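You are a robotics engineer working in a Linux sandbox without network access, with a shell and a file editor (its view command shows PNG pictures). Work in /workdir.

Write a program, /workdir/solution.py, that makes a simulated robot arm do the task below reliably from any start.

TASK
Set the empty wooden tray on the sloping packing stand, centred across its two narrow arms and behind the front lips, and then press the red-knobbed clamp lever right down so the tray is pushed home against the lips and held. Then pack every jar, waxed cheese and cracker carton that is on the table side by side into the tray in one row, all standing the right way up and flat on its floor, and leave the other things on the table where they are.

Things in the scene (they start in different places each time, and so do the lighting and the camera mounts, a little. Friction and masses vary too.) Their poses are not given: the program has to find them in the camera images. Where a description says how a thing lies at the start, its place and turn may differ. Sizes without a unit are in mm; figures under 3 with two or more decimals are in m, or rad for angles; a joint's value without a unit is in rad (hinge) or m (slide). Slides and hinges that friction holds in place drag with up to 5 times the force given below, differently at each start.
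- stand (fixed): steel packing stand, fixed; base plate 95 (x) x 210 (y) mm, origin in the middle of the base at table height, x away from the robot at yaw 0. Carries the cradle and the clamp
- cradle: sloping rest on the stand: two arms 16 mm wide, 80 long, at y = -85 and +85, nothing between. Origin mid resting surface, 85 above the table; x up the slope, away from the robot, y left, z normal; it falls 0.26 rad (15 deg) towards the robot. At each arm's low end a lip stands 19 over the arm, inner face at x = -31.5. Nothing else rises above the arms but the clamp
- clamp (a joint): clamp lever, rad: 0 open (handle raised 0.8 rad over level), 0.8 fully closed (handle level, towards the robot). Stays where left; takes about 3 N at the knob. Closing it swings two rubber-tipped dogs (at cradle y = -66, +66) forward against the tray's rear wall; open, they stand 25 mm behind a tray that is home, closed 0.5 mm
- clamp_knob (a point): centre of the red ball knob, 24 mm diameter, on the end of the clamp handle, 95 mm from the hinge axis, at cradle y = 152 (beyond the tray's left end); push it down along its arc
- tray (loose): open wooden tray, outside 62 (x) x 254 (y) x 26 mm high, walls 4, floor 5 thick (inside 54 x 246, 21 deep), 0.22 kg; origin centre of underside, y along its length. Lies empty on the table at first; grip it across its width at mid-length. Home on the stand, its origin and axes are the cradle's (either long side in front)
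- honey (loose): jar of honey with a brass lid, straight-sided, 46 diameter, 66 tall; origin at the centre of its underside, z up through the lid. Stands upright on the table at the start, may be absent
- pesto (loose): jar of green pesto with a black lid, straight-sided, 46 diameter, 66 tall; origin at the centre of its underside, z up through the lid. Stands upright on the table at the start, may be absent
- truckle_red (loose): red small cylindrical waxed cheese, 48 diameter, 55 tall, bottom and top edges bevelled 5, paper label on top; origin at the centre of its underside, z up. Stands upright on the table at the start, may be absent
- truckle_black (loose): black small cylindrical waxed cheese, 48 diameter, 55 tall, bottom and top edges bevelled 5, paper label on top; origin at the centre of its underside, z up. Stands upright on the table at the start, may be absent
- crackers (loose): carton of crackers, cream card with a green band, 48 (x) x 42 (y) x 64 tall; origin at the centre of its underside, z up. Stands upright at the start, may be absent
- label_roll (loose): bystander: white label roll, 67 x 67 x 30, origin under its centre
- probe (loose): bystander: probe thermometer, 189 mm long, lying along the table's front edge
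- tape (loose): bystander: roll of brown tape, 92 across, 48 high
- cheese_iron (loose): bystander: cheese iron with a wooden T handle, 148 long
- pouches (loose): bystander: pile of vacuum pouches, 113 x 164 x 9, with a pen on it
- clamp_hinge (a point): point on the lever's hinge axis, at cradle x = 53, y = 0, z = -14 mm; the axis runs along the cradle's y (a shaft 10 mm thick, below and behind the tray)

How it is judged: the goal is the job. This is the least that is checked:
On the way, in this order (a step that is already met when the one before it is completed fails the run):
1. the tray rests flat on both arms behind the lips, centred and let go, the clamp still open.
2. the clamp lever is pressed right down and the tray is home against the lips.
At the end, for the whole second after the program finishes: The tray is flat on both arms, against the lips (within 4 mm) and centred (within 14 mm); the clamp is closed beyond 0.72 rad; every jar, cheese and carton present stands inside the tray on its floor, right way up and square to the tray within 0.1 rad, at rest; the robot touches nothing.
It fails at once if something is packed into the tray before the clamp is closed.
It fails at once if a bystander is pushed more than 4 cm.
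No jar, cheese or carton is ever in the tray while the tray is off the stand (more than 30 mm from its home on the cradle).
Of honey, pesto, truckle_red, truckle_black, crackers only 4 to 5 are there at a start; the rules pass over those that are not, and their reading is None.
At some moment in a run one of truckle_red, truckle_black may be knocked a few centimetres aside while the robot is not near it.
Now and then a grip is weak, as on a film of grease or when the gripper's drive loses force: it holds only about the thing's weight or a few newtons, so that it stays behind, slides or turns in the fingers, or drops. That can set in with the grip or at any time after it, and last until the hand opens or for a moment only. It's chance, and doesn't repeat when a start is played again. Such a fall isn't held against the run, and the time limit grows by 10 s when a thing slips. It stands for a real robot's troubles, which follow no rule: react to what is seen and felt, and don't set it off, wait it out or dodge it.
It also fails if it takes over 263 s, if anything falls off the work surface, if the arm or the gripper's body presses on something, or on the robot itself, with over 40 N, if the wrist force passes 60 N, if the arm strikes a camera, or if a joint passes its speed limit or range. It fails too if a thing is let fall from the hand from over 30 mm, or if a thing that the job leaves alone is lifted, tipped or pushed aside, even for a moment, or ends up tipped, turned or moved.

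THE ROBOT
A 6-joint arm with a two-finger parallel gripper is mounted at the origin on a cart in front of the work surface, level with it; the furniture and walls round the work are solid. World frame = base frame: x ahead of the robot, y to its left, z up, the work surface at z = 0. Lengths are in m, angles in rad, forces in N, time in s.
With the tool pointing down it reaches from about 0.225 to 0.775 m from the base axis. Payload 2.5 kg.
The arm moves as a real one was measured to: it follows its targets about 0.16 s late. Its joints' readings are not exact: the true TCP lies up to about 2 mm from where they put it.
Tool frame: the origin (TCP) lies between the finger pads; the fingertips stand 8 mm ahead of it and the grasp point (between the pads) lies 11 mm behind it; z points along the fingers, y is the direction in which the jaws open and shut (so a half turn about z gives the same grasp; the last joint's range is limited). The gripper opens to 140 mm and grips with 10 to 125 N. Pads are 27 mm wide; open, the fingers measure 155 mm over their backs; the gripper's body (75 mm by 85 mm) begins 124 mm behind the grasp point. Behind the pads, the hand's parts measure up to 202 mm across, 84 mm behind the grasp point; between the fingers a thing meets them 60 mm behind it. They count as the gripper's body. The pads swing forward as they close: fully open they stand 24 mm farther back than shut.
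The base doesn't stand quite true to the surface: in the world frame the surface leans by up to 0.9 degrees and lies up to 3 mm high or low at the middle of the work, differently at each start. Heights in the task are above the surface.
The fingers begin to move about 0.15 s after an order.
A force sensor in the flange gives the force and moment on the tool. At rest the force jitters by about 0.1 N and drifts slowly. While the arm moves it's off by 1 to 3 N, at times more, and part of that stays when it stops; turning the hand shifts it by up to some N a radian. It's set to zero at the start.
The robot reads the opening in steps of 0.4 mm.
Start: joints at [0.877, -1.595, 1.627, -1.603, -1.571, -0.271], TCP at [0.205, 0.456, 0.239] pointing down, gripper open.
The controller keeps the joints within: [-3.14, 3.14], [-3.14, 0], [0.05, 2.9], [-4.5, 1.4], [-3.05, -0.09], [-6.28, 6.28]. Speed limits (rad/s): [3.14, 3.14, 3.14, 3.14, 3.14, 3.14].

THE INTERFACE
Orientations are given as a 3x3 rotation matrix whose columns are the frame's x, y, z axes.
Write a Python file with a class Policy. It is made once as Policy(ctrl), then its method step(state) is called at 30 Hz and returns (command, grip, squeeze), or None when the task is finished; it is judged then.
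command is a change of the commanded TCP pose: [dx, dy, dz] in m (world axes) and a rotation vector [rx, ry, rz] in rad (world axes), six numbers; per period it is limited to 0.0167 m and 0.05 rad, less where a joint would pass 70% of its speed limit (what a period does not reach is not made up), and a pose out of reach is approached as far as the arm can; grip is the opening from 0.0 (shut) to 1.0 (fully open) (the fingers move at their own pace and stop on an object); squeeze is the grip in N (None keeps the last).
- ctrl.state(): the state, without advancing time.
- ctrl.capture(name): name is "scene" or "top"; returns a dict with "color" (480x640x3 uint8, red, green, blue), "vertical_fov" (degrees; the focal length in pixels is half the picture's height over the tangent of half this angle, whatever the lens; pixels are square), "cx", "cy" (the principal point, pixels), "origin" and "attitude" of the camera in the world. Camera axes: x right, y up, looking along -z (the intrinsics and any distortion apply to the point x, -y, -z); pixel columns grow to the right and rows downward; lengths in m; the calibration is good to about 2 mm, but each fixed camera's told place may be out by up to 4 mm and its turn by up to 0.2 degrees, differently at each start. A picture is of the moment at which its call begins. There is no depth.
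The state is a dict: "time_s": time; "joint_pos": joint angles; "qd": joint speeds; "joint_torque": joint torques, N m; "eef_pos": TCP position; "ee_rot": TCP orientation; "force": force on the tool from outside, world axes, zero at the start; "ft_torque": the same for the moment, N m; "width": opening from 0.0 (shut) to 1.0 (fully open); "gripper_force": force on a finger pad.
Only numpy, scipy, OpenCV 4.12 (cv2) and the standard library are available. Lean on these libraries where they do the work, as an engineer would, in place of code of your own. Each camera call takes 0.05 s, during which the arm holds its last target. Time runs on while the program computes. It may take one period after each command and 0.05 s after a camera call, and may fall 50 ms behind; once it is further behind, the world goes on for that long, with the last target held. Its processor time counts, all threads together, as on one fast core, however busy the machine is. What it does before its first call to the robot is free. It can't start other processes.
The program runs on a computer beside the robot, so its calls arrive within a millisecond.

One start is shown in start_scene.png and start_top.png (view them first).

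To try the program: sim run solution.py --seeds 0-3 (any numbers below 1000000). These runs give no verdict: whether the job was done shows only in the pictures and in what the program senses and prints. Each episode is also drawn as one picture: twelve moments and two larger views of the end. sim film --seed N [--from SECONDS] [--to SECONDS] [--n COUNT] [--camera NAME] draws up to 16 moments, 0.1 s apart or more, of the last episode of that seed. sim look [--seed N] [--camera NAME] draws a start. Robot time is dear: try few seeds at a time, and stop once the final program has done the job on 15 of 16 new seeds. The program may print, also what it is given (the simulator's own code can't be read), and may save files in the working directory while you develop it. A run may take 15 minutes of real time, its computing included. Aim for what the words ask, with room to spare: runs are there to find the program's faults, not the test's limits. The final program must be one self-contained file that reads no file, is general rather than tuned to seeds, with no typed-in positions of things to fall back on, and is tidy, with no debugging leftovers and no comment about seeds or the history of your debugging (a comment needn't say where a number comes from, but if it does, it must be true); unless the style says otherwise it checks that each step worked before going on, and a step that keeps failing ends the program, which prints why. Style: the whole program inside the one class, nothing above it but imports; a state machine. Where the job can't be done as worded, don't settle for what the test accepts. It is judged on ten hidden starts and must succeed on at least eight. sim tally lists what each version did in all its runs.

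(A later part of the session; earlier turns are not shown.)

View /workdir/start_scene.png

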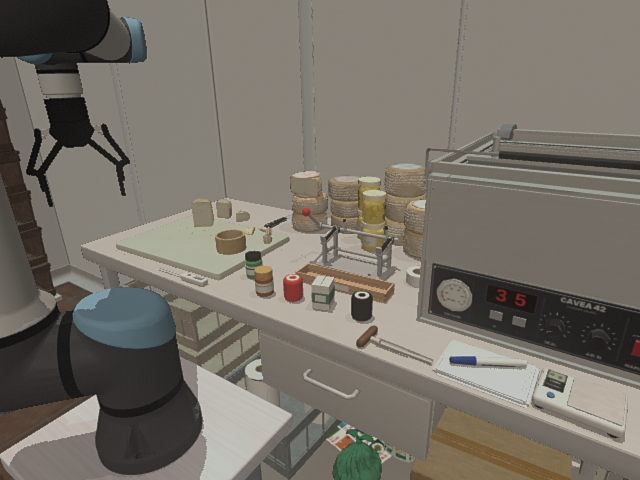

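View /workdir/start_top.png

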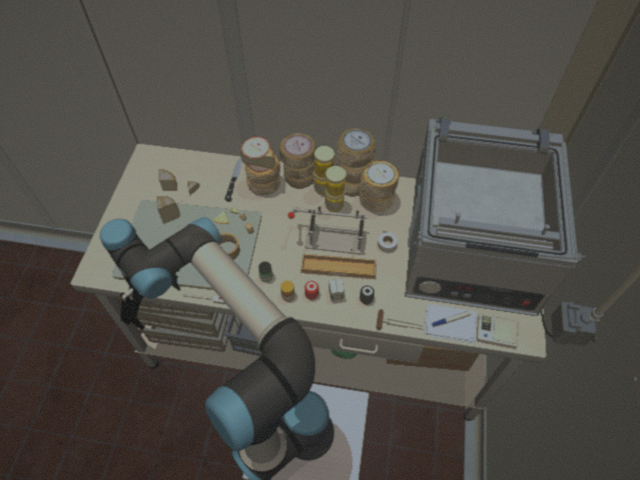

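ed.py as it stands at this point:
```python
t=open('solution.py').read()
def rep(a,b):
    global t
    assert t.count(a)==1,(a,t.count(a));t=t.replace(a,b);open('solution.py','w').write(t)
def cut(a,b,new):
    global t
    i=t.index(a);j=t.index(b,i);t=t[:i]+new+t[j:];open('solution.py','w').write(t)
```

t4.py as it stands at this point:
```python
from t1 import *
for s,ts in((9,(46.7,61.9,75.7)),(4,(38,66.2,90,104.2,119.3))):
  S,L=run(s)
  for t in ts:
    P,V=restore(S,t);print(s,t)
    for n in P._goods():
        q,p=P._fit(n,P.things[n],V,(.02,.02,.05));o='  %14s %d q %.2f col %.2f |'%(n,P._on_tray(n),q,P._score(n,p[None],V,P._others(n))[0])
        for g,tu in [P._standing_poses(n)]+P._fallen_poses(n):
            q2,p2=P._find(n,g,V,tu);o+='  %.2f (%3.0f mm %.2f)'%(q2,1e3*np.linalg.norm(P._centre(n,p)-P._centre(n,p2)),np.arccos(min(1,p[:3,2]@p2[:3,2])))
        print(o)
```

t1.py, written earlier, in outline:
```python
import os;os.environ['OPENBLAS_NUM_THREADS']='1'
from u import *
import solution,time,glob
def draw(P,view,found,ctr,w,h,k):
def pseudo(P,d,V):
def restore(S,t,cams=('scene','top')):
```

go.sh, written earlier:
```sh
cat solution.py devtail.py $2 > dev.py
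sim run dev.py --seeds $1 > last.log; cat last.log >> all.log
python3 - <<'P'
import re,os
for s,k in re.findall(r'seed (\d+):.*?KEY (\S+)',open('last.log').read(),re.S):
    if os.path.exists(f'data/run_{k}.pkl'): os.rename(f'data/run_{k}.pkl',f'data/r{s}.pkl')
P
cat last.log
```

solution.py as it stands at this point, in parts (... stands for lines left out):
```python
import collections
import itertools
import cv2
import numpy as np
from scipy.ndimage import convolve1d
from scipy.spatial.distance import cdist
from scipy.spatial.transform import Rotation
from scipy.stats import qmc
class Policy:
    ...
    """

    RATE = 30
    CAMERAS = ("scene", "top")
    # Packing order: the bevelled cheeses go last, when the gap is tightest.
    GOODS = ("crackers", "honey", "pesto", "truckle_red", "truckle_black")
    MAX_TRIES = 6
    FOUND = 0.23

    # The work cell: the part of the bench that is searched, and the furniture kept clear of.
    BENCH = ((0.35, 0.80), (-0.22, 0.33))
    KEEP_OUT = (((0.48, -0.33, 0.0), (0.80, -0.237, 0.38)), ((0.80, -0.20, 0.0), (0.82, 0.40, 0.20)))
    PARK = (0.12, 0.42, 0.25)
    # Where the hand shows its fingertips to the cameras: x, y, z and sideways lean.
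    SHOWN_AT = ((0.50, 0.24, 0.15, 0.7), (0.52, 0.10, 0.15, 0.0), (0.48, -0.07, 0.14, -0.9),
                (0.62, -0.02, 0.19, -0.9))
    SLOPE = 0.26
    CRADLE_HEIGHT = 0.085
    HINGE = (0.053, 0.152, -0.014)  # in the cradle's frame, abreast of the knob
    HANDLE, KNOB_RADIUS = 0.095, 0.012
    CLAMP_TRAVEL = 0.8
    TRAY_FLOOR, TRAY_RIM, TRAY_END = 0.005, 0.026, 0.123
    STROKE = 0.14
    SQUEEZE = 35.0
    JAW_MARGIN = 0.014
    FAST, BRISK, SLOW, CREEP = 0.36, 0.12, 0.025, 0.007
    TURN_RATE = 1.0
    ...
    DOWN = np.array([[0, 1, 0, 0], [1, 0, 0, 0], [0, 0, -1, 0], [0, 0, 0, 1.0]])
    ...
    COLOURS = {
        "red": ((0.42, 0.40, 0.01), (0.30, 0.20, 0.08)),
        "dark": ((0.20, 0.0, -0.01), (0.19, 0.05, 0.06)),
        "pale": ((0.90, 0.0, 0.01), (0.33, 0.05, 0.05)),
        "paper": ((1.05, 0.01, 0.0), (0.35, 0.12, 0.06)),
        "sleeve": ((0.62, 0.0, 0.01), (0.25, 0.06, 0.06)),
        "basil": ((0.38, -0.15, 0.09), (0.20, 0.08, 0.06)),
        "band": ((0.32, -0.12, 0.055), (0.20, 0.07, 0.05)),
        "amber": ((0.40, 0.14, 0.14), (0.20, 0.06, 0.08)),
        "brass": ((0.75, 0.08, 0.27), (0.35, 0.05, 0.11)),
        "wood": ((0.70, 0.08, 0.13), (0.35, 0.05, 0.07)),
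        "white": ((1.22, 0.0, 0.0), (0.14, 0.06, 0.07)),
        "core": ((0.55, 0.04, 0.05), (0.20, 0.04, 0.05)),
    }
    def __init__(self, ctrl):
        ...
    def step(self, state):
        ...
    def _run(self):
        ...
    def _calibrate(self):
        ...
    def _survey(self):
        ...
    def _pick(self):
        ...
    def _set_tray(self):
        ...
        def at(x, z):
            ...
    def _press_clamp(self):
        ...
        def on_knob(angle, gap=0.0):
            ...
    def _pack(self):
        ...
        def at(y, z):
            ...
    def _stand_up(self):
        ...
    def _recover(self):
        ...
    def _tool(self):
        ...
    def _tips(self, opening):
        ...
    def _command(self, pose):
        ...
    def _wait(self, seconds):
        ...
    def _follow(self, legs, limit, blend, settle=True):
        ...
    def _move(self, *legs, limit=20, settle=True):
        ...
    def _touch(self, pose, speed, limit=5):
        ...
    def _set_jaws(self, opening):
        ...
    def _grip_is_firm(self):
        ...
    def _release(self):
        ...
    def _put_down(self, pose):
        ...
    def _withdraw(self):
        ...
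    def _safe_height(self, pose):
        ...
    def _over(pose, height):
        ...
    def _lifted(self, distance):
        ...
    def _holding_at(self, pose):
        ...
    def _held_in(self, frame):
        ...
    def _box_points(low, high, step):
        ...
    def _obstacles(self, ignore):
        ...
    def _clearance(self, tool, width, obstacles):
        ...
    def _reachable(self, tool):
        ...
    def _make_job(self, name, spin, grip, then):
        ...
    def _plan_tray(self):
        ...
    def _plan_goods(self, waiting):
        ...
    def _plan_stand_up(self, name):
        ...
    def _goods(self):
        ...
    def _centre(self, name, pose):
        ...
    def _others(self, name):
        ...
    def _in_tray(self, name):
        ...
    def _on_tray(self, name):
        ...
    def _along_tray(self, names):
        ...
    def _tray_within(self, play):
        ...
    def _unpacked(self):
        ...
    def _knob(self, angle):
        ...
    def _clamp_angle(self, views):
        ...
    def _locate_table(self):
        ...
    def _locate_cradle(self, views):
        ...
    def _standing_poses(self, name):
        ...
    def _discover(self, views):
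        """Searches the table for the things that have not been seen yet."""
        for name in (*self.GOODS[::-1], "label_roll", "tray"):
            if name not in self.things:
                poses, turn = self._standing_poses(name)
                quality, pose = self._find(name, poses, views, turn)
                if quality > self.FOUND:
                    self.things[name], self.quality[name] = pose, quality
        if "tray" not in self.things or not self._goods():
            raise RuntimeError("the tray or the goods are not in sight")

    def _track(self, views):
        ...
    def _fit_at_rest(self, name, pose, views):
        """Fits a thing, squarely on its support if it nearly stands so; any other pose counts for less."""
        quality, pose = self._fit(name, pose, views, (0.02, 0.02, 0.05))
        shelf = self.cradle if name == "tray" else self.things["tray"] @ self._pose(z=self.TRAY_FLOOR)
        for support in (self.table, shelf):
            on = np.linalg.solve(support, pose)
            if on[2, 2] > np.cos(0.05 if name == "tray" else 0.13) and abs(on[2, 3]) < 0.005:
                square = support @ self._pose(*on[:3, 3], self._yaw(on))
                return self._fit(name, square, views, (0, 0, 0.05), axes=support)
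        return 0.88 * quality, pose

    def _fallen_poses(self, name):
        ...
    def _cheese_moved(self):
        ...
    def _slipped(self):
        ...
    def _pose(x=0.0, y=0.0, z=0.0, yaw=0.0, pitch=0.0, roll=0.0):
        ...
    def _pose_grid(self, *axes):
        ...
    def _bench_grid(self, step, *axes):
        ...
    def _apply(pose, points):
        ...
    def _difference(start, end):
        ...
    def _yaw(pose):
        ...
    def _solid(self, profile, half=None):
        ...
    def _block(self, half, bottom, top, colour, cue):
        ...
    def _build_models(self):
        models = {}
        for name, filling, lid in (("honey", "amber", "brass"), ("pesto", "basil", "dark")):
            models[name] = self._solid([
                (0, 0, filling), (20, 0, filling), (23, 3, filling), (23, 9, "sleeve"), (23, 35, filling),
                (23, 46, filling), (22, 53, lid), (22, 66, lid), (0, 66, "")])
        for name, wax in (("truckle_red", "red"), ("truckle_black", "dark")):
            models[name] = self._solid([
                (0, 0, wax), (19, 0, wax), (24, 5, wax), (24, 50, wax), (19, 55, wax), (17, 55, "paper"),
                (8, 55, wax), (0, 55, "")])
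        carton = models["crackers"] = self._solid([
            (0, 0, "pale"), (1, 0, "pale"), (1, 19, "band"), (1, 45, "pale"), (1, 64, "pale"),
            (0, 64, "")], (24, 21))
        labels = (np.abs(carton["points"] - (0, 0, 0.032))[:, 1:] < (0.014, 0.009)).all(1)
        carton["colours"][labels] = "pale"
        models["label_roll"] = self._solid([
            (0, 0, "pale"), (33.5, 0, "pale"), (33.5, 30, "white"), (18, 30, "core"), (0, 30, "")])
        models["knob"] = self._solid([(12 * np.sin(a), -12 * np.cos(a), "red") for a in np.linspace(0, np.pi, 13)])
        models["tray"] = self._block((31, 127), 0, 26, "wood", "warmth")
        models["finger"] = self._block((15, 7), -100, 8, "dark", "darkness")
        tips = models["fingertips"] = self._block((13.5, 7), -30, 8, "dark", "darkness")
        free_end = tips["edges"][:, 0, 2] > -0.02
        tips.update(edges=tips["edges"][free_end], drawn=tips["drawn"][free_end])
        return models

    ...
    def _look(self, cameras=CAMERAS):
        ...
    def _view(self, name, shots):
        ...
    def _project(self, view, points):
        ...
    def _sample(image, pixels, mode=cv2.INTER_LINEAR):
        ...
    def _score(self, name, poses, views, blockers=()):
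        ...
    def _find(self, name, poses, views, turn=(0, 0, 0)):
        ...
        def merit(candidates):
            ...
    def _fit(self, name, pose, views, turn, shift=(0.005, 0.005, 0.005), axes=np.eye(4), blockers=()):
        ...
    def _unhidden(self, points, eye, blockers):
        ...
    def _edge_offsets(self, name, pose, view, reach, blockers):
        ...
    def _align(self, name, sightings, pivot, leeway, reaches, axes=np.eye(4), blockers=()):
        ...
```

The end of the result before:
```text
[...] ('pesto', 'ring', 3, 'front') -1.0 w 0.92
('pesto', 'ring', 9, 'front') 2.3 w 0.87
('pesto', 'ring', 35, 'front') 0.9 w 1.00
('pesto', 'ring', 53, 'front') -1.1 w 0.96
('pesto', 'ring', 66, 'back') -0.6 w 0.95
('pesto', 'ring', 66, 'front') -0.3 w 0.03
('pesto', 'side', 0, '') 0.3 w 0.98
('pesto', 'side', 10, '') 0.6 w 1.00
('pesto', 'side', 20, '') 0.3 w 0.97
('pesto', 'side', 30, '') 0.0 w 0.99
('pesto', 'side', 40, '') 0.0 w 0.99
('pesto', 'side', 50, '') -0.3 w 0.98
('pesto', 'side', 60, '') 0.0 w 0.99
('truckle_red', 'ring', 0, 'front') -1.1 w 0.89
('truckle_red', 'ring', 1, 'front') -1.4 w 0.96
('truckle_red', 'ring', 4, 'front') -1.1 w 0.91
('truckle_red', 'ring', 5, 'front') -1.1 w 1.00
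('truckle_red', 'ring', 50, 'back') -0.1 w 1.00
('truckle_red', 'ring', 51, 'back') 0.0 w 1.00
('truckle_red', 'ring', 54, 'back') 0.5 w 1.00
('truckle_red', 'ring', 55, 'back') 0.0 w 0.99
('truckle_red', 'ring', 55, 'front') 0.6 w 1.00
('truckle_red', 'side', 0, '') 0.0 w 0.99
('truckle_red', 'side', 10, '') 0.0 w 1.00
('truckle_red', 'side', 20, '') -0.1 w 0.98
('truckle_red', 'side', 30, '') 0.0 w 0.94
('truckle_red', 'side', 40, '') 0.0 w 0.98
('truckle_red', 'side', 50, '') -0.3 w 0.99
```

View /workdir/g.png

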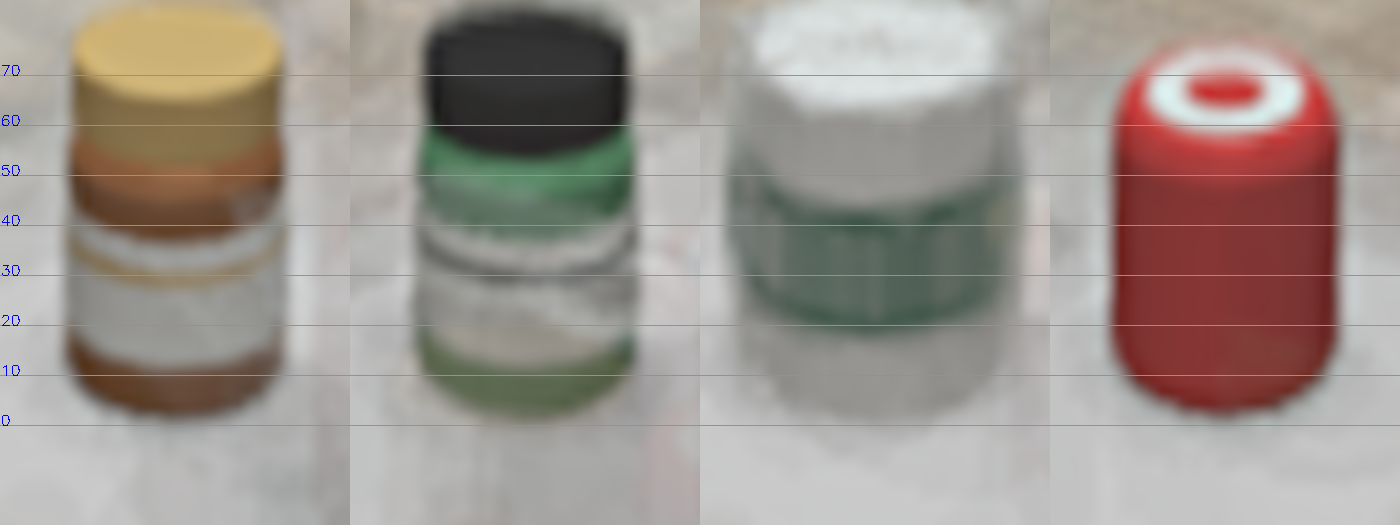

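```bash
cd /workdir; python3 - <<'E'
from ed import *
rep('(20, 0, filling), (23, 3, filling), (23, 9, "sleeve"), (23, 35, filling)','(21, 0, filling), (23, 2, filling), (23, 12, "sleeve"), (23, 37, filling)')
rep('(1, 19, "band"), (1, 45, "pale")','(1, 18, "band"), (1, 44, "pale")');rep("(0, 0, 0.032))","(0, 0, 0.031))")
rep('''support @ self._pose(*on[:3, 3], self._yaw(on))
                return self._fit(name, square, views, (0, 0, 0.05), axes=support)''','''support @ self._pose(*on[:2, 3], 0, self._yaw(on))
                return self._fit(name, square, views, (0, 0, 0.05), (0.005, 0.005, 0.0003), support)''')
rep("    FOUND = 0.23\n","    # The least match at which a thing counts as seen; the table-coloured carton needs more.\n    FOUND, CARTON_FOUND = 0.21, 0.27\n")
rep("if quality > self.FOUND:",'if quality > (self.CARTON_FOUND if name == "crackers" else self.FOUND):')
E
python3 t4.py | grep "pesto 1"; time bash go.sh 9,20-22
```

```text
           pesto 1 q 0.42 col 0.71 |  0.12 ( 97 mm 0.27)  0.41 (  2 mm 0.00)  0.08 (106 mm 1.29)  0.41 (  2 mm 0.10)  0.42 (  2 mm 0.06)
           pesto 1 q 0.33 col 0.64 |  0.11 (104 mm 0.27)  0.37 (  4 mm 0.00)  0.09 (109 mm 1.29)  0.36 (  4 mm 0.05)  0.37 (  4 mm 0.02)
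           pesto 1 q 0.36 col 0.64 |  0.12 (102 mm 0.26)  0.38 (  5 mm 0.00)  0.09 ( 99 mm 1.33)  0.36 (  5 mm 0.06)  0.38 (  2 mm 0.02)
           pesto 1 q 0.33 col 0.61 |  0.12 (102 mm 0.27)  0.38 (  2 mm 0.00)  0.09 (102 mm 1.34)  0.34 (  3 mm 0.08)  0.37 (  6 mm 0.02)
seed 9: ran (117.72 s, 4.69 s of it while the program computed)
  peaks (forces smoothed over 0.04 s; joint_speed as a share of its limit): {'wrist_N': 24.68, 'joint_speed': 0.56}
  printed:
    KEY -0.24665
      .9.6 tray [-125.8   23.7  -54.5] r[ 0.8 26.   6.4] free [-125.3   24.   -55.2] r[ 0.9 25.5  6.5] clamp 0.105
      .9.6 pick tray set_tray [579.   59.7  -0.7] yaw 0.11 w 0.062 clr 0.008
      .16.6    hand  [ 0.2 -0.   0.6] rot 0.00 q 0.67 n1 w 60.5 F 37
      .18.4    hand  [-0.4 -0.   0.3] rot -0.00 q 0.57 n1 w 60.5 F 37
      .24.9 cradle touch [ 2.5  0.  -0.2] r[0. 0. 0.] [690.3  40.7  84.2]
      .28.1 tray [ 0.8 -0.5 -0. ] r[ 0.  -0.  -0.3] free [ 1.3 -0.3 -0.5] r[ 0.4 -0.6 -0. ] clamp 0.120
      .39.6 tray [-1.3 -0.8 -0.1] r[ 0.  -0.   0.8] free [-0.8 -0.6 -0.6] r[ 0.4 -0.5  1. ] clamp 0.820
      .39.6 pick crackers pack [449.9 145.9   0.1] yaw 1.17 w 0.048 clr 0.030
      .45.1    hand  [-0.   0.   0.6] rot 0.00 q 0.51 n1 w 47.2 F 35
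      .47.6    hand  [-1.6  0.   0.6] rot 0.02 q 0.55 n1 w 47.2 F 35
      .52.0    put [  0.  100.5   4.2]
      .54.9    in crackers [-2.5 98.6 -0.2] tilt [ 0. -0.] q 0.40/0.39
      .54.9 pick honey pack [451.6 247.    0.2] yaw 0.01 w 0.046 clr 0.123
      .60.1    hand  [ 1.1 -0.   0.9] rot -0.00 q 0.53 n1 w 44.8 F 35
      .62.1    hand  [ 0.5 -0.   1.7] rot 0.00 q 0.51 n1 w 44.8 F 35
      .66.4    put [-0.2 53.1  4.9]
      .69.4    in honey [-5.5 52.9 -0.1] tilt [ 0. -0.] q 0.36/0.44
      .69.4 pick pesto pack [482.5  39.3  -0. ] yaw -0.01 w 0.046 clr 0.035
      .75.6    hand  [ 0.1 -0.   0.4] rot 0.03 q 0.45 n1 w 44.8 F 35
      .77.3    hand  [ 0.4 -0.   0.6] rot 0.02 q 0.47 n1 w 44.8 F 35
      .81.8    put [-0.   5.4  4.1]
      .84.8    in pesto [-6.5  3.2  0. ] tilt [ 0. -0.] q 0.44/0.47
      .84.8 pick truckle_red pack [505.5 -33.2  -0.2] yaw 0.02 w 0.048 clr 0.068
      .91.0    hand  [-0.2 -0.   0.7] rot -0.01 q 0.56 n1 w 46.0 F 35
      .92.7    hand  [-0.7 -0.   0.7] rot -0.01 q 0.57 n1 w 46.0 F 35
      .97.2    put [  0.  -45.3   3.7]
      .100.3    in truckle_red [ -3.8 -47.1  -0.1] tilt [0. 0.] q 0.55/0.57
      .100.3 pick truckle_black pack [375.3  22.9   0.6] yaw 0.03 w 0.048 clr 0.206
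      .106.4    hand  [ 0.2 -0.   0.3] rot -0.00 q 0.51 n1 w 46.0 F 35
      .108.5    hand  [-1.1 -0.   1.1] rot -0.01 q 0.54 n1 w 46.0 F 35
      .112.3    put [ -0.  -96.6   3.9]
      .115.5 tray [-1.3 -1.3 -0.1] r[ 0.  -0.   0.8] free [-2.5 -1.4  0.3] r[0.4 0.1 1.3] clamp 0.825
      .115.5    in crackers [-2.7 99.1 -0.1] tilt [ 0. -0.] q 0.40/0.39
      .115.5    in honey [-4.9 54.5 -0.1] tilt [-0. -0.] q 0.34/0.44
      .115.5    in pesto [-6.4  3.5 -0. ] tilt [-0. -0.] q 0.41/0.47
      .115.5    in truckle_red [ -3.8 -46.6  -0.1] tilt [0. 0.] q 0.52/0.57
      .115.5    in truckle_black [ -3.9 -98.6  -0.1] tilt [0. 0.] q 0.47/0.55
    Done: the tray is clamped and holds crackers, honey, pesto, truckle_red, truckle_black
seed 20: ran (116.17 s, 2.04 s of it while the program computed)
  peaks (forces smoothed over 0.04 s; joint_speed as a share of its limit): {'wrist_N': 22.23, 'joint_speed': 0.55}
  printed:
    KEY -0.26402
      .9.7 tray [-130.1  -23.1  -53.5] r[ 0.7 26.   5.7] free [-130.4  -23.4  -52.9] r[ 0.6 25.6  5.6] clamp 0.035
      .9.7 pick tray set_tray [559.2  42.6   0.7] yaw 0.07 w 0.062 clr 0.016
      .16.6    hand  [-0.2 -0.   0.6] rot -0.00 q 0.72 n1 w 60.5 F 36
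      .18.4    hand  [ 0.8 -0.   0.1] rot -0.00 q 0.42 n4 w 60.5 F 36
      .25.1 cradle touch [-0.8  0.   0.6] r[0. 0. 0.] [669.2  67.4  87.1]
      .28.1 tray [ 0.3 -0.6  0.1] r[-0. -0.  0.] free [ 0.3 -0.7  0.4] r[-0.1 -1.2 -0.2] clamp 0.030
      .39.5 tray [ 0.3 -0.5  0.1] r[-0. -0.  0.] free [ 0.3 -0.7  0.4] r[-0.2 -1.2 -0.3] clamp 0.800
      .39.5 pick crackers pack [ 521.7 -150.1    1.5] yaw -1.52 w 0.048 clr 0.024
      .45.5    hand  [3.1 0.  1.4] rot 0.02 q 0.55 n1 w 47.2 F 35
      .48.4    hand  [ 0.8  0.  -0.3] rot 0.02 q 0.47 n1 w 47.2 F 35
      .53.0    put [ -0.  100.6   2.9]
      .55.8    in crackers [ -2.9 100.2  -0.2] tilt [ 0. -0.] q 0.45/0.52
      .55.8 pick honey pack [470.3 103.3  -0.9] yaw -0.01 w 0.046 clr 0.037
      .61.3    hand  [0.1 0.  0.1] rot 0.01 q 0.37 n1 w 44.8 F 35
      .63.0    hand  [-0.2  0.   0.4] rot 0.01 q 0.33 n1 w 44.8 F 35
      .67.5    put [-0.  54.7  3.7]
      .70.3    in honey [-5.  53.7 -0.1] tilt [-0. -0.] q 0.37/0.38
      .70.3 pick pesto pack [453.1  30.1  -0.5] yaw 0.01 w 0.046 clr 0.057
      .75.8    hand  [0.  0.  0.5] rot 0.02 q 0.30 n1 w 44.8 F 35
      .77.6    hand  [ 0.3 -0.   0.4] rot 0.02 q 0.30 n1 w 44.8 F 35
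      .82.1    put [-0.1  6.2  3.7]
      .85.0    in pesto [-3.6  5.2 -0.2] tilt [-0. -0.] q 0.39/0.36
      .85.0 pick truckle_red pack [454.4 -64.1   0.2] yaw -0.01 w 0.048 clr 0.111
      .90.8    hand  [ 0.5 -0.   0.4] rot -0.02 q 0.66 n1 w 46.0 F 35
      .92.5    hand  [ 0.1  0.  -0.4] rot -0.01 q 0.64 n1 w 46.0 F 35
      .97.0    put [ -0.1 -43.3   3.7]
      .100.0    in truckle_red [ -3.7 -43.5  -0.1] tilt [0. 0.] q 0.54/0.63
      .100.0 pick truckle_black pack [453.1 222.   -1.8] yaw -0.02 w 0.048 clr 0.100
      .105.2    hand  [ 0.3 -0.   0.8] rot -0.03 q 0.57 n1 w 46.0 F 35
      .107.4    hand  [-1.1 -0.   0.6] rot -0.01 q 0.58 n1 w 46.0 F 35
      .111.5    put [  0.  -93.    4.4]
      .114.6 tray [ 0.3 -0.7  0.1] r[-0. -0.  0.] free [ 4.8  0.3 -3.2] r[-1.6 -1.5 -2.1] clamp 0.800
      .114.6    in crackers [ -2.9 100.8  -0.2] tilt [ 0. -0.] q 0.48/0.52
      .114.6    in honey [-4.7 53.1 -0.1] tilt [-0. -0.] q 0.40/0.38
      .114.6    in pesto [-3.1  5.4 -0.2] tilt [-0. -0.] q 0.36/0.36
      .114.6    in truckle_red [ -3.7 -43.4  -0.1] tilt [0. 0.] q 0.53/0.63
      .114.6    in truckle_black [ -3.3 -93.6  -0.1] tilt [0. 0.] q 0.49/0.61
    Done: the tray is clamped and holds crackers, honey, pesto, truckle_red, truckle_black
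seed 21: ran (116.47 s, 2.04 s of it while the program computed)
  peaks (forces smoothed over 0.04 s; joint_speed as a share of its limit): {'wrist_N': 20.69, 'joint_speed': 0.54}
  printed:
    KEY -0.24507
      .9.7 tray [-126.3   29.4  -54.8] r[-0.6 26.  -4.4] free [-125.8   29.7  -55.6] r[-0.7 25.3 -4.5] clamp 0.085
      .9.7 pick tray set_tray [583.5  74.5   1. ] yaw -0.12 w 0.062 clr 0.030
      .16.4    hand  [-0.5 -0.  -0. ] rot -0.00 q 0.56 n1 w 60.5 F 37
      .18.3    hand  [-0.6  0.  -0.6] rot -0.00 q 0.49 n1 w 60.5 F 37
      .25.0 cradle touch [-0.1  0.   0.1] r[ 0.  0. -0.] [689.5  36.7  85.5]
      .28.1 tray [ 1.6 -0.9 -0.1] r[-0.  -0.  -0.4] free [ 2.2 -0.6 -0.9] r[-0.  -0.8 -0.4] clamp 0.085
      .39.6 tray [ 1.2 -1.  -0.1] r[-0.  -0.  -0.1] free [ 1.8 -0.6 -0.9] r[-0.  -0.8 -0.1] clamp 0.790
      .39.6 pick honey pack [480.8 -29.3   2.6] yaw -0.02 w 0.046 clr 0.093
      .45.6    hand  [-0.3  0.   0.1] rot 0.00 q 0.51 n1 w 44.8 F 35
      .47.5    hand  [ 0.1  0.  -0.3] rot 0.01 q 0.54 n1 w 44.8 F 35
      .52.0    put [-0.  98.5  3.4]
      .55.0    in honey [-5.5 98.  -0.1] tilt [ 0. -0.] q 0.45/0.46
      .55.0 pick pesto pack [505.5 155.4   1.8] yaw 0.01 w 0.046 clr 0.013
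      .60.4    hand  [ 0.3 -0.   0.5] rot 0.02 q 0.52 n1 w 44.8 F 35
      .62.1    hand  [ 0.1 -0.   0.6] rot 0.01 q 0.51 n1 w 44.8 F 35
      .66.5    put [-0.1 50.5  4.4]
      .69.5    in pesto [-6.1 49.9 -0. ] tilt [-0. -0.] q 0.37/0.46
      .69.5 pick truckle_red pack [563.9 229.9   0.9] yaw -0.01 w 0.048 clr 0.027
      .75.1    hand  [ 0.3 -0.   0.8] rot -0.01 q 0.68 n1 w 46.0 F 35
      .77.0    hand  [-0.6 -0.   1.1] rot -0.03 q 0.56 n1 w 46.0 F 35
      .81.3    put [-0.1  1.5  4.8]
      .84.4    in truckle_red [-4.1  0.6 -0.1] tilt [0. 0.] q 0.52/0.56
      .84.4 pick truckle_black pack [430.1 186.4   2.5] yaw -0.00 w 0.048 clr 0.156
      .89.5    hand  [ 0.2 -0.   0.6] rot -0.02 q 0.61 n1 w 46.0 F 35
      .91.6    hand  [-1.7 -0.   1. ] rot -0.02 q 0.53 n1 w 46.0 F 35
      .95.9    put [ -0.  -48.9   4.9]
      .99.0    in truckle_black [ -4.2 -50.3  -0.1] tilt [0. 0.] q 0.49/0.58
      .99.0 pick crackers pack [ 543.  -169.3    2.3] yaw 0.97 w 0.048 clr -0.003
      .105.0    hand  [-0.4  0.   0.3] rot 0.00 q 0.52 n1 w 47.2 F 35
      .107.5    hand  [-0.9  0.  -0.3] rot -0.00 q 0.49 n1 w 47.2 F 35
      .111.6    put [ -0.1 -96.8   3.5]
      .114.8 tray [ 1.2 -1.2 -0.1] r[-0.  -0.  -0.1] free [ 1.3 -1.2 -1.1] r[-0.8 -0.4 -0.7] clamp 0.790
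      .114.8    in crackers [ -2.  -98.1  -0.2] tilt [ 0. -0.] q 0.45/0.47
      .114.8    in honey [-5.5 98.1 -0.2] tilt [ 0. -0.] q 0.45/0.46
      .114.8    in pesto [-6.  49.7 -0.1] tilt [-0. -0.] q 0.32/0.46
      .114.8    in truckle_red [-4.2  0.7 -0.1] tilt [0. 0.] q 0.50/0.56
      .114.8    in truckle_black [ -4.2 -50.4  -0. ] tilt [0. 0.] q 0.45/0.58
    Done: the tray is clamped and holds crackers, honey, pesto, truckle_red, truckle_black
seed 22: ran (114.45 s, 2.08 s of it while the program computed)
  peaks (forces smoothed over 0.04 s; joint_speed as a share of its limit): {'wrist_N': 15.44, 'joint_speed': 0.56}
  printed:
    KEY -0.26471
      .9.5 tray [-127.2   28.6  -54.6] r[ 0.7 26.   5.3] free [-126.9   28.7  -55.1] r[ 0.7 25.4  5.4] clamp 0.090
      .9.5 pick tray set_tray [559.8  59.   -1.7] yaw 0.07 w 0.062 clr 0.025
      .16.4    hand  [-0.5  0.   0.4] rot 0.00 q 0.52 n1 w 60.5 F 37
      .18.2    hand  [-0.9 -0.   0.6] rot -0.00 q 0.43 n1 w 60.5 F 37
      .24.7 cradle touch [ 2.5  0.  -0.2] r[0. 0. 0.] [672.2  32.4  83.6]
      .27.8 tray [ 0.9 -1.1 -0.2] r[ 0.  -0.  -0.4] free [ 2.6 -0.1 -2. ] r[ 1.  -1.5  0.5] clamp 0.110
      .39.1 tray [-0.5 -1.2 -0.3] r[ 0.  -0.   0.4] free [ 1.8 -0.2 -2.6] r[ 1.1 -1.6  1.6] clamp 0.825
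      .39.1 pick honey pack [485.4 245.1  -1.5] yaw 0.01 w 0.046 clr 0.068
      .44.4    hand  [ 0.6 -0.   0.7] rot 0.01 q 0.28 n1 w 44.8 F 35
      .46.2    hand  [ 0.5 -0.   1.2] rot 0.01 q 0.44 n1 w 44.8 F 35
      .50.5    put [-0.  98.5  5.1]
      .53.4    in honey [-5.8 98.3 -0.2] tilt [-0. -0.] q 0.28/0.27
      .53.4 pick truckle_red pack [ 496.2 -121.2   -0.8] yaw -0.00 w 0.048 clr 0.052
      .59.2    hand  [ 0.5 -0.   1.3] rot -0.01 q 0.49 n1 w 46.0 F 35
      .61.2    hand  [ 0.3 -0.   0.6] rot -0.00 q 0.51 n1 w 46.0 F 35
      .65.6    put [-0.  49.8  4.4]
      .68.5    in truckle_red [-4.4 48.5 -0.1] tilt [0. 0.] q 0.43/0.45
      .68.5 pick truckle_black pack [420.9 -38.7  -0.5] yaw 0.04 w 0.048 clr 0.092
      .74.2    hand  [ 0.6 -0.   1.2] rot -0.01 q 0.48 n1 w 46.0 F 35
      .76.0    hand  [-0.5 -0.   1.3] rot -0.01 q 0.48 n1 w 46.0 F 35
      .80.4    put [ 0.1 -1.1  4.7]
      .83.4    in truckle_black [-4.2 -2.5 -0.1] tilt [0. 0.] q 0.40/0.45
      .83.4 pick pesto pack [429.9  89.8  -0.8] yaw -0.35 w 0.046 clr 0.006
      .88.8    hand  [ 1.  -0.   0.7] rot 0.01 q 0.49 n1 w 44.8 F 35
      .90.7    hand  [-0.4 -0.   1. ] rot 0.03 q 0.44 n1 w 44.8 F 35
      .95.0    put [ -0.1 -51.    4.8]
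      .98.1    in pesto [ -7.4 -52.7   0. ] tilt [-0. -0.] q 0.33/0.46
      .98.1 pick crackers pack [436.4 173.9  -1.2] yaw 0.36 w 0.048 clr 0.115
      .103.6    hand  [ 0. -0. -0.] rot 0.00 q 0.48 n1 w 47.2 F 35
      .105.8    hand  [-0.6 -0.   1.4] rot 0.01 q 0.46 n1 w 47.2 F 35
      .109.6    put [ -0.  -98.2   4.6]
      .112.8 tray [-0.5 -2.6 -0.3] r[ 0.  -0.   0.4] free [ 3.4 -1.3 -4.4] r[-0.9 -1.2 -0.5] clamp 0.820
      .112.8    in crackers [ -4.4 -99.1  -0.2] tilt [0. 0.] q 0.34/0.31
      .112.8    in honey [-6.1 98.7 -0.1] tilt [ 0. -0.] q 0.25/0.27
      .112.8    in pesto [ -7.7 -52.4   0.1] tilt [ 0. -0.] q 0.32/0.46
      .112.8    in truckle_red [-4.4 49.2 -0.1] tilt [0. 0.] q 0.43/0.45
      .112.8    in truckle_black [-4.1 -1.7 -0.1] tilt [0. 0.] q 0.41/0.45
    Done: the tray is clamped and holds crackers, honey, pesto, truckle_red, truckle_black
seed 9 drawn, picture: /workdir/pics/film_30_9.png
seed 20 drawn, picture: /workdir/pics/film_30_20.png
seed 21 drawn, picture: /workdir/pics/film_30_21.png
seed 22 drawn, picture: /workdir/pics/film_30_22.png
4 run

real	8m36.022s
user	0m0.101s
sys	0m0.045s
```

```bash
cd /workdir; cat > ends.py <<'E'
from t1 import *
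import sys
T=[]
for a in sys.argv[1:]:
    s,_,t=a.partition('@');S,L=run(s);P,V=restore(S,float(t or 999))
    im=np.ascontiguousarray(np.hstack([draw(P,v,{},[.6,.03,.07],170,115,3) for v in V]));cv2.putText(im,a,(5,20),0,.7,(255,255,0),2);T.append(im)
if len(T)%2:T.append(T[0]*0)
save('g.png',np.vstack([np.hstack(T[i:i+2]) for i in range(0,len(T),2)]))
E
python3 ends.py 9 20 21 22 22@9.5 21@99
python3 - <<'E'
from t1 import *
for s in (22,9,20,21):
  S,L=run(s);P,V=restore(S,39.3)
  for n in ('honey','crackers'):
    m=P.models[n];q=P.things[n]
    for vi,v in enumerate(V):
        W=P._apply(q,m['points']);e=v['eye']-q[:3,3];f=m['normals']@q[:3,:3].T@e/np.linalg.norm(e)>.35
        c=P._sample(v['tint'],P._project(v,W)[None])[0]
        print(s,n,vi,'%.2f'%P._score(n,q[None],[v])[0],[(str(col),np.median(c[f&(m['colours']==col)],0).round(2)) for col in np.unique(m['colours'][f])])
S,L=run(21)
for r in L[(L[:,0]>102)&(L[:,0]<112.5)][::6]: print('%.2f'%r[0],(r[1:7]*1e3).round(1),r[7:12].round(1))
E
```

View /workdir/g.png

```text
22 honey 0 0.39 [('amber', array([0.56, 0.05, 0.06], dtype=float32)), ('brass', array([0.87, 0.04, 0.16], dtype=float32)), ('sleeve', array([0.77, 0.01, 0.  ], dtype=float32))]
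22 honey 1 0.44 [('amber', array([0.38, 0.09, 0.08], dtype=float32)), ('brass', array([0.72, 0.05, 0.4 ], dtype=float32)), ('sleeve', array([0.49, 0.04, 0.02], dtype=float32))]
22 crackers 0 0.50 [('band', array([ 0.5 , -0.03,  0.03], dtype=float32)), ('pale', array([ 0.88, -0.  ,  0.  ], dtype=float32))]
22 crackers 1 0.42 [('band', array([0.65, 0.  , 0.  ], dtype=float32)), ('pale', array([ 0.97, -0.01,  0.  ], dtype=float32))]
9 honey 0 0.66 [('amber', array([0.37, 0.15, 0.16], dtype=float32)), ('brass', array([0.81, 0.06, 0.18], dtype=float32)), ('sleeve', array([0.62, 0.01, 0.01], dtype=float32))]
9 honey 1 0.49 [('amber', array([0.38, 0.07, 0.06], dtype=float32)), ('brass', array([0.73, 0.09, 0.38], dtype=float32)), ('sleeve', array([0.45, 0.02, 0.02], dtype=float32))]
9 crackers 0 0.70 [('band', array([ 0.27, -0.16,  0.05], dtype=float32)), ('pale', array([0.67, 0.  , 0.  ], dtype=float32))]
9 crackers 1 0.46 [('band', array([ 0.3 , -0.08,  0.03], dtype=float32)), ('pale', array([ 0.88, -0.03, -0.03], dtype=float32))]
20 honey 0 0.53 [('amber', array([0.51, 0.16, 0.19], dtype=float32)), ('brass', array([0.8 , 0.08, 0.18], dtype=float32)), ('sleeve', array([0.9 , 0.  , 0.02], dtype=float32))]
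20 honey 1 0.45 [('amber', array([0.6 , 0.1 , 0.13], dtype=float32)), ('brass', array([0.7 , 0.12, 0.35], dtype=float32)), ('sleeve', array([0.79, 0.01, 0.04], dtype=float32))]
20 crackers 0 0.72 [('band', array([ 0.39, -0.17,  0.06], dtype=float32)), ('pale', array([ 1.03, -0.01,  0.01], dtype=float32))]
20 crackers 1 0.64 [('band', array([ 0.52, -0.07,  0.03], dtype=float32)), ('pale', array([ 1.06, -0.01,  0.01], dtype=float32))]
21 honey 0 0.64 [('amber', array([0.38, 0.14, 0.16], dtype=float32)), ('brass', array([0.83, 0.06, 0.17], dtype=float32)), ('sleeve', array([0.64, 0.01, 0.02], dtype=float32))]
21 honey 1 0.52 [('amber', array([0.4 , 0.05, 0.05], dtype=float32)), ('brass', array([0.74, 0.1 , 0.3 ], dtype=float32)), ('sleeve', array([0.45, 0.02, 0.03], dtype=float32))]
21 crackers 0 0.71 [('band', array([ 0.27, -0.14,  0.07], dtype=float32)), ('pale', array([0.73, 0.  , 0.02], dtype=float32))]
21 crackers 1 0.60 [('band', array([ 0.31, -0.06,  0.03], dtype=float32)), ('pale', array([ 0.95, -0.03,  0.01], dtype=float32))]
102.08 [ 544.1 -168.9  119.5  544.2 -169.   119.2] [-0.9  0.3  0.2 62.1  0. ]
102.28 [ 544.3 -169.   118.2  544.1 -169.   108.3] [-1.   0.2  0.9 62.1  0. ]
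102.48 [ 544.2 -169.1  105.5  543.9 -169.1   87.1] [-1.4  1.   1.1 62.1  0. ]
102.68 [ 543.9 -169.1   85.9  543.7 -169.1   72.8] [-0.7  0.6 -0.1 62.1  0. ]
102.88 [ 543.7 -169.1   72.3  543.6 -169.1   62.8] [-0.5  0.9 -0.2 62.1  0. ]
103.08 [ 543.6 -169.1   61.9  543.5 -169.2   52.8] [-0.   0.5  0.2 62.1  0. ]
103.28 [ 543.5 -169.2   51.9  543.4 -169.2   42.8] [-0.7  0.   0.5 62.1  0. ]
103.48 [ 543.4 -169.2   42.   543.3 -169.2   35.2] [-0.8  0.2  0.9 62.1  0. ]
103.68 [ 543.2 -169.2   35.6  543.3 -169.2   34.4] [-0.4  0.4  0.2 62.1  0. ]
103.88 [ 543.3 -169.2   34.5  543.3 -169.2   34.4] [-0.8  0.2  0.5 62.1  0. ]
104.08 [ 543.3 -169.2   34.4  543.3 -169.2   34.4] [-0.9  0.6  0.3 59.7  0. ]
104.28 [ 543.4 -169.3   34.6  543.3 -169.2   34.4] [-0.6  0.6  2.3 47.2 34.9]
104.48 [ 543.4 -169.3   34.6  543.4 -169.2   37.7] [-0.9  0.3  0.4 47.2 34.7]
104.68 [ 543.2 -169.1   39.3  543.4 -169.2   46.2] [-0.5  0.8 -1.2 47.2 34.7]
104.88 [ 543.4 -169.2   45.5  543.4 -169.2   46.4] [-0.8  0.5 -0.5 47.2 34.7]
105.13 [ 543.4 -169.2   46.3  543.4 -169.2   47. ] [-0.6  0.1 -0.1 47.2 34.7]
105.33 [ 543.2 -169.    49.5  543.4 -169.2   74.1] [-1.1  0.7 -2.  47.2 34.7]
105.53 [ 543.4 -169.2   80.8  543.5 -169.2  127.5] [-0.7  0.6 -2.3 47.2 34.7]
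105.73 [ 544.3 -168.9  130.8  547.2 -161.9  160.8] [-0.9  0.1  0.6 47.2 34.7]
105.93 [ 549.1 -159.4  157.9  557.1 -142.7  159.8] [-0.6  0.1  0.3 47.2 34.7]
106.13 [ 558.2 -140.9  159.1  567.4 -122.9  156.9] [ 0.1 -0.3 -0.4 47.2 34.7]
106.33 [ 568.3 -121.2  156.5  577.6 -103.   154. ] [-0.4  0.   0.1 47.2 34.7]
106.53 [ 578.6 -101.4  153.6  587.9  -83.2  151.1] [-0.4 -0.7 -0.6 47.2 34.7]
106.73 [588.8 -81.6 150.6 601.  -65.1 149.3] [-0.2  0.9 -0.2 47.2 34.7]
106.93 [605.5 -65.8 150.4 638.6 -63.1 157.6] [-1.3  2.4 -2.3 47.2 34.7]
107.13 [641.2 -64.  158.5 662.1 -65.  163.6] [ 0.7  0.8 -0.2 47.2 34.7]
107.33 [660.  -64.9 163.  662.6 -65.1 163.7] [ 1.   0.  -0.  47.2 34.7]
107.58 [662.4 -65.  163.5 662.7 -65.  163.5] [ 0.9 -0.1 -0.3 47.2 34.7]
107.78 [663.  -64.8 162.4 665.3 -63.  153.7] [ 0.5 -0.   0.  47.2 34.7]
107.98 [665.6 -62.8 152.4 667.4 -61.5 146.3] [ 0.8 -0.2 -0.  47.2 34.7]
108.18 [667.1 -61.6 146.6 668.  -61.5 143.9] [ 0.4  0.9  0.1 47.2 34.7]
108.38 [668.  -61.5 143.2 669.2 -61.7 139.2] [ 0.9  1.  -0.2 47.2 34.7]
108.58 [669.2 -61.6 138.6 670.4 -61.8 134.4] [ 0.5  0.1 -0.3 47.2 34.7]
108.78 [670.4 -61.8 133.9 671.6 -61.9 129.7] [ 0.6  1.1  0.2 47.2 34.7]
108.98 [671.6 -61.9 129.1 672.7 -62.  125.3] [ 0.4  0.6 -0.2 47.2 34.7]
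109.18 [672.5 -61.9 125.4 672.8 -62.  124.9] [ 0.5  0.5 -0.4 47.2 34.7]
109.38 [672.7 -62.  124.9 672.8 -61.9 124.9] [ 0.3  0.1 -0.  47.2 34.7]
109.58 [672.7 -61.7 124.8 672.9 -60.6 124.9] [ 0.4  0.1  0.5 47.2 34.7]
109.78 [672.8 -60.5 124.8 672.9 -60.1 124.9] [ 0.4 -0.2 -0.2 47.2 34.7]
109.98 [672.8 -60.2 124.8 672.9 -60.1 124.9] [ 0.5  0.2 -0.5 47.2 34.7]
110.18 [672.9 -60.1 124.7 673.2 -60.2 124.1] [ 0.5 -0.1 -0.2 47.2 34.7]
110.38 [673.1 -60.1 123.8 673.5 -60.2 122.7] [ 0.6  0.1 -0.3 47.2 34.7]
110.58 [673.4 -60.2 122.5 673.8 -60.2 121.4] [ 0.3  0.2 -0.3 47.2 34.7]
110.78 [673.8 -60.2 121.2 674.2 -60.3 120.1] [ 0.8  0.4 -0.2 47.2 34.7]
110.98 [674.1 -60.3 120.5 673.9 -60.2 120.5] [-2.4  0.8  4.  47.2 35.1]
111.18 [674.  -60.2 120.6 673.9 -60.2 120.5] [ 0.6  0.6  0.9 47.2 34.8]
111.38 [673.9 -60.2 120.5 673.9 -60.2 120.5] [ 0.5  0.3  1.  55.8  0. ]
111.58 [673.9 -60.2 120.5 673.9 -60.2 120.5] [ 0.4  0.5  0.7 57.   0. ]
111.78 [673.8 -60.2 120.7 672.5 -60.1 126.1] [ 0.8  0.3  0.4 57.   0. ]
111.98 [671.6 -60.  128.9 667.2 -59.6 147.2] [ 1.1  0.6  0.3 57.   0. ]
112.18 [666.6 -59.5 149.4 661.8 -59.1 172.4] [ 1.3  0.1 -0.1 57.   0. ]
112.38 [661.3 -58.5 176.8 647.5 -47.5 206.8] [ 1.8 -0.1  0.3 57.   0. ]
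```

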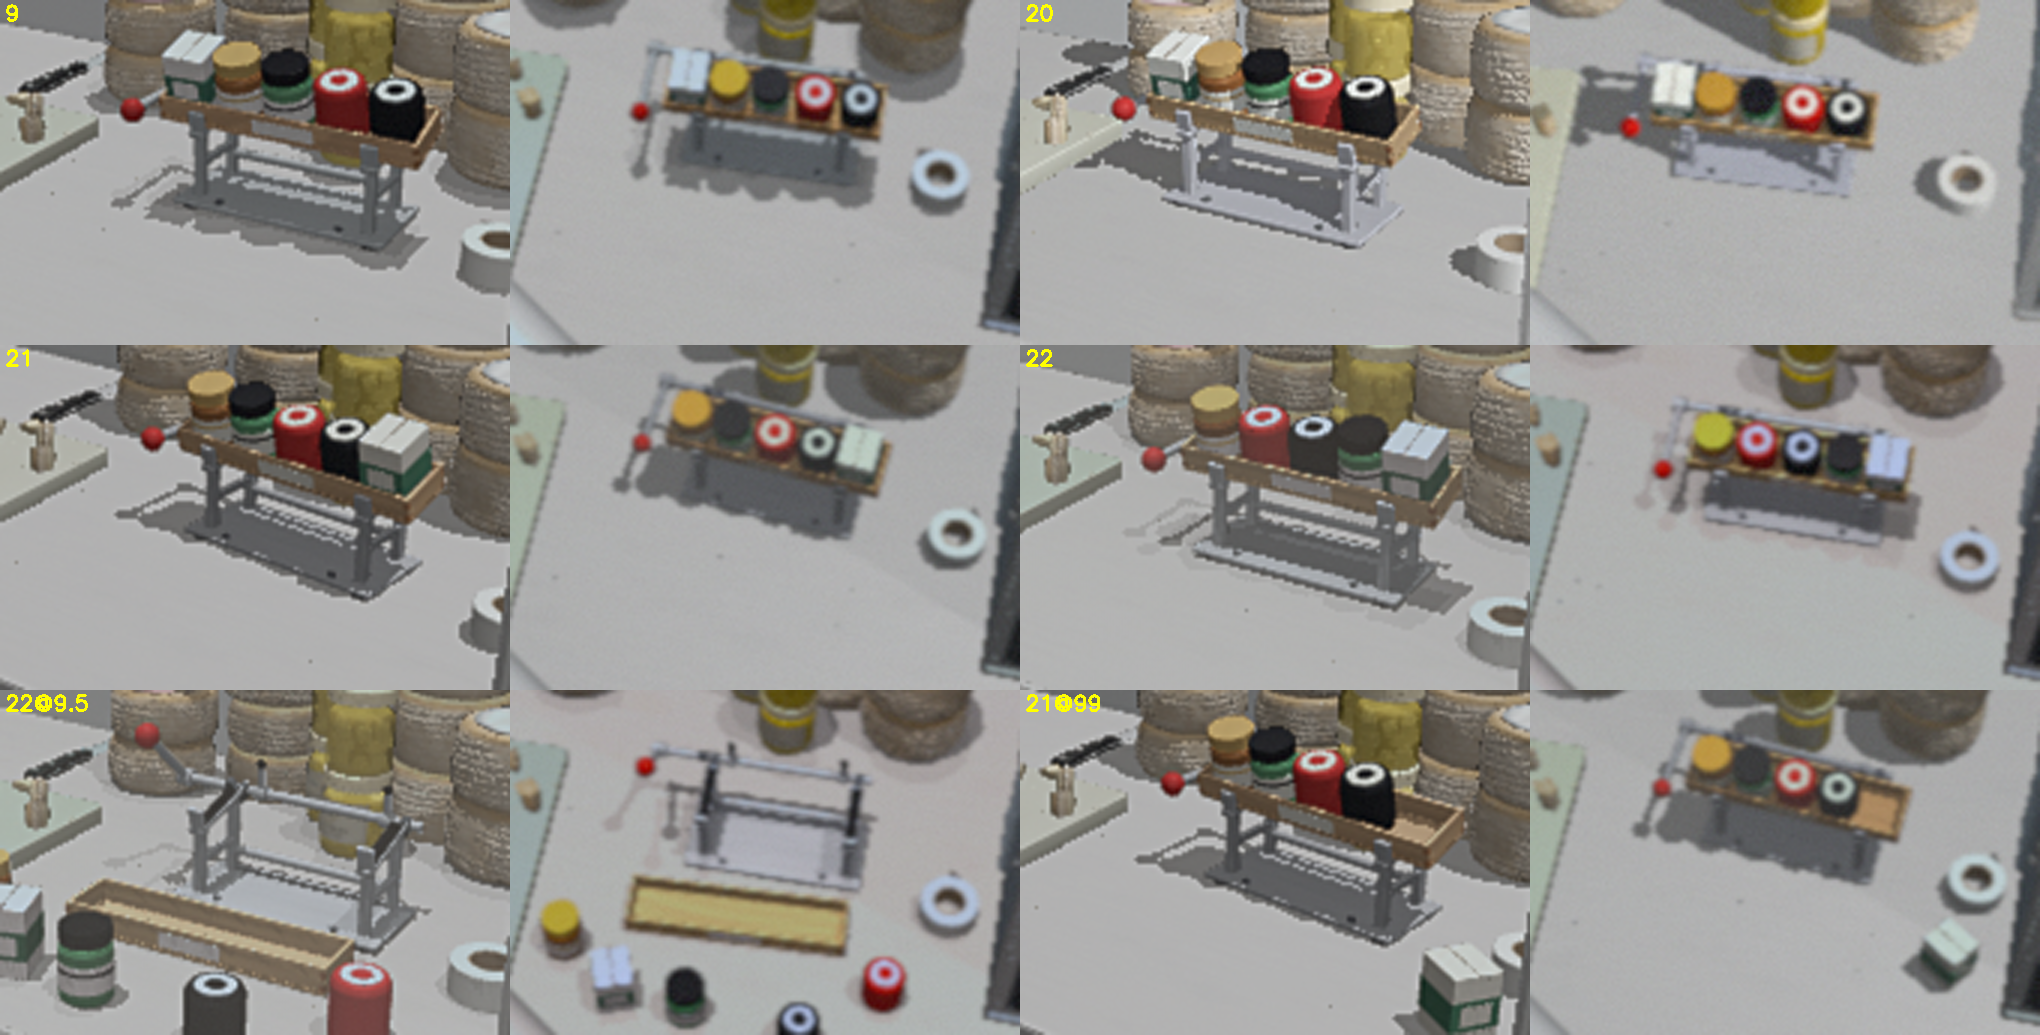

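```bash
cd /workdir; python3 - <<'E'
from t1 import *
for s in range(16):
    d=load(s);P=solution.Policy(None);V=pseudo(P,d,[P._view(n,d[n]) for n in P.CAMERAS]);o=[]
    q=P._find('truckle_black',P._bench_grid(.008),V)[1];r=P._find('truckle_red',P._bench_grid(.008),V)[1]
    for n,v in zip(P.CAMERAS,V):
        im=avg(d[n])/P.white[n];sm=cv2.resize(im,None,fx=.2,fy=.2,interpolation=cv2.INTER_AREA)
        o+=[np.percentile(sm,.3,axis=(0,1)).round(2),P._sample(im,P._project(v,P._apply(q,[[[-.023,-.005,.025]]])))[0,0].round(2),P._sample(im,P._project(v,P._apply(r,[[[-.023,-.005,.025]]])))[0,0].round(2),'|']
    print(s,*o)
S,L=run(21);P,V=restore(S,99);P._track(V)
ob=P._obstacles('crackers')
for sp in range(4):
    j=P._make_job('crackers',sp*np.pi/2,P._pose(z=.026),'pack');print(P._yaw(j['pose']),P._clearance(j['grasp'],j['width'],ob),P._clearance(j['grasp'],j['width'],ob[ob[:,1]>-.236]))
t=time.time();j=P._plan_stand_up('crackers');print(time.time()-t,j['grasp'],j['goal'],P._clearance(j['grasp'],j['width'],ob))
E
```

```text
0 [0.17 0.17 0.18] [0.33 0.32 0.31] [0.66 0.35 0.34] | [0.17 0.18 0.19] [0.12 0.12 0.13] [0.56 0.1  0.08] |
1 [0.09 0.09 0.1 ] [0.1  0.11 0.12] [0.71 0.21 0.21] | [0.17 0.17 0.18] [0.14 0.15 0.18] [0.57 0.09 0.1 ] |
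2 [0.08 0.08 0.09] [0.11 0.11 0.12] [0.62 0.18 0.18] | [0.16 0.17 0.17] [0.09 0.1  0.1 ] [0.47 0.07 0.09] |
3 [0.08 0.08 0.09] [0.11 0.11 0.13] [0.57 0.16 0.16] | [0.16 0.17 0.17] [0.11 0.11 0.13] [0.51 0.09 0.08] |
4 [0.09 0.08 0.09] [0.3  0.28 0.28] [0.65 0.32 0.31] | [0.14 0.14 0.16] [0.1  0.09 0.1 ] [0.5  0.08 0.08] |
5 [0.06 0.06 0.07] [0.09 0.09 0.1 ] [0.54 0.15 0.15] | [0.14 0.13 0.14] [0.09 0.08 0.12] [0.44 0.06 0.06] |
6 [0.07 0.07 0.08] [0.3  0.29 0.29] [0.7  0.3  0.29] | [0.2  0.2  0.22] [0.32 0.33 0.31] [0.57 0.32 0.32] |
7 [0.11 0.11 0.12] [0.26 0.25 0.25] [0.59 0.29 0.28] | [0.13 0.13 0.14] [0.1 0.1 0.1] [0.45 0.08 0.09] |
8 [0.12 0.12 0.13] [0.31 0.3  0.29] [0.69 0.33 0.32] | [0.15 0.15 0.16] [0.09 0.09 0.13] [0.52 0.07 0.08] |
9 [0.07 0.07 0.08] [0.08 0.08 0.1 ] [0.52 0.15 0.15] | [0.14 0.14 0.15] [0.09 0.09 0.11] [0.41 0.08 0.07] |
10 [0.17 0.16 0.16] [1.09 1.09 1.07] [0.78 0.39 0.38] | [0.24 0.24 0.25] [0.32 0.32 0.32] [0.64 0.27 0.26] |
11 [0.08 0.07 0.08] [0.12 0.12 0.13] [0.71 0.19 0.19] | [0.17 0.17 0.18] [0.11 0.12 0.13] [0.55 0.1  0.1 ] |
12 [0.06 0.06 0.07] [0.07 0.07 0.08] [0.47 0.12 0.12] | [0.14 0.14 0.15] [0.1 0.1 0.1] [0.4  0.08 0.07] |
13 [0.07 0.07 0.08] [0.1  0.1  0.11] [0.63 0.17 0.17] | [0.23 0.24 0.25] [0.28 0.28 0.28] [0.62 0.27 0.27] |
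14 [0.08 0.08 0.1 ] [0.37 0.37 0.36] [0.84 0.41 0.39] | [0.19 0.19 0.2 ] [0.11 0.11 0.13] [0.72 0.09 0.09] |
15 [0.06 0.06 0.07] [0.09 0.09 0.11] [0.59 0.16 0.15] | [0.24 0.24 0.24] [0.31 0.31 0.3 ] [0.53 0.3  0.3 ] |
0.9705677153465515 -0.002957464377887249 0.055244553066049445
2.5414246816471557 -0.0029574643778873047 0.0400326159083651
-2.171024938243242 -0.002957464377887249 0.05524455306604935
-0.6001679719426374 -0.0029574643778873047 0.0400326159083651
0.040659189224243164 [[ 0.484  0.825 -0.292  0.542]
 [ 0.713 -0.565 -0.415 -0.171]
 [-0.507 -0.007 -0.862  0.03 ]
 [ 0.     0.     0.     1.   ]] [[ 1.    -0.     0.011  0.44 ]
 [ 0.     1.     0.003  0.14 ]
 [-0.011 -0.003  1.     0.003]
 [ 0.     0.     0.     1.   ]] 0.034444104369741185
```

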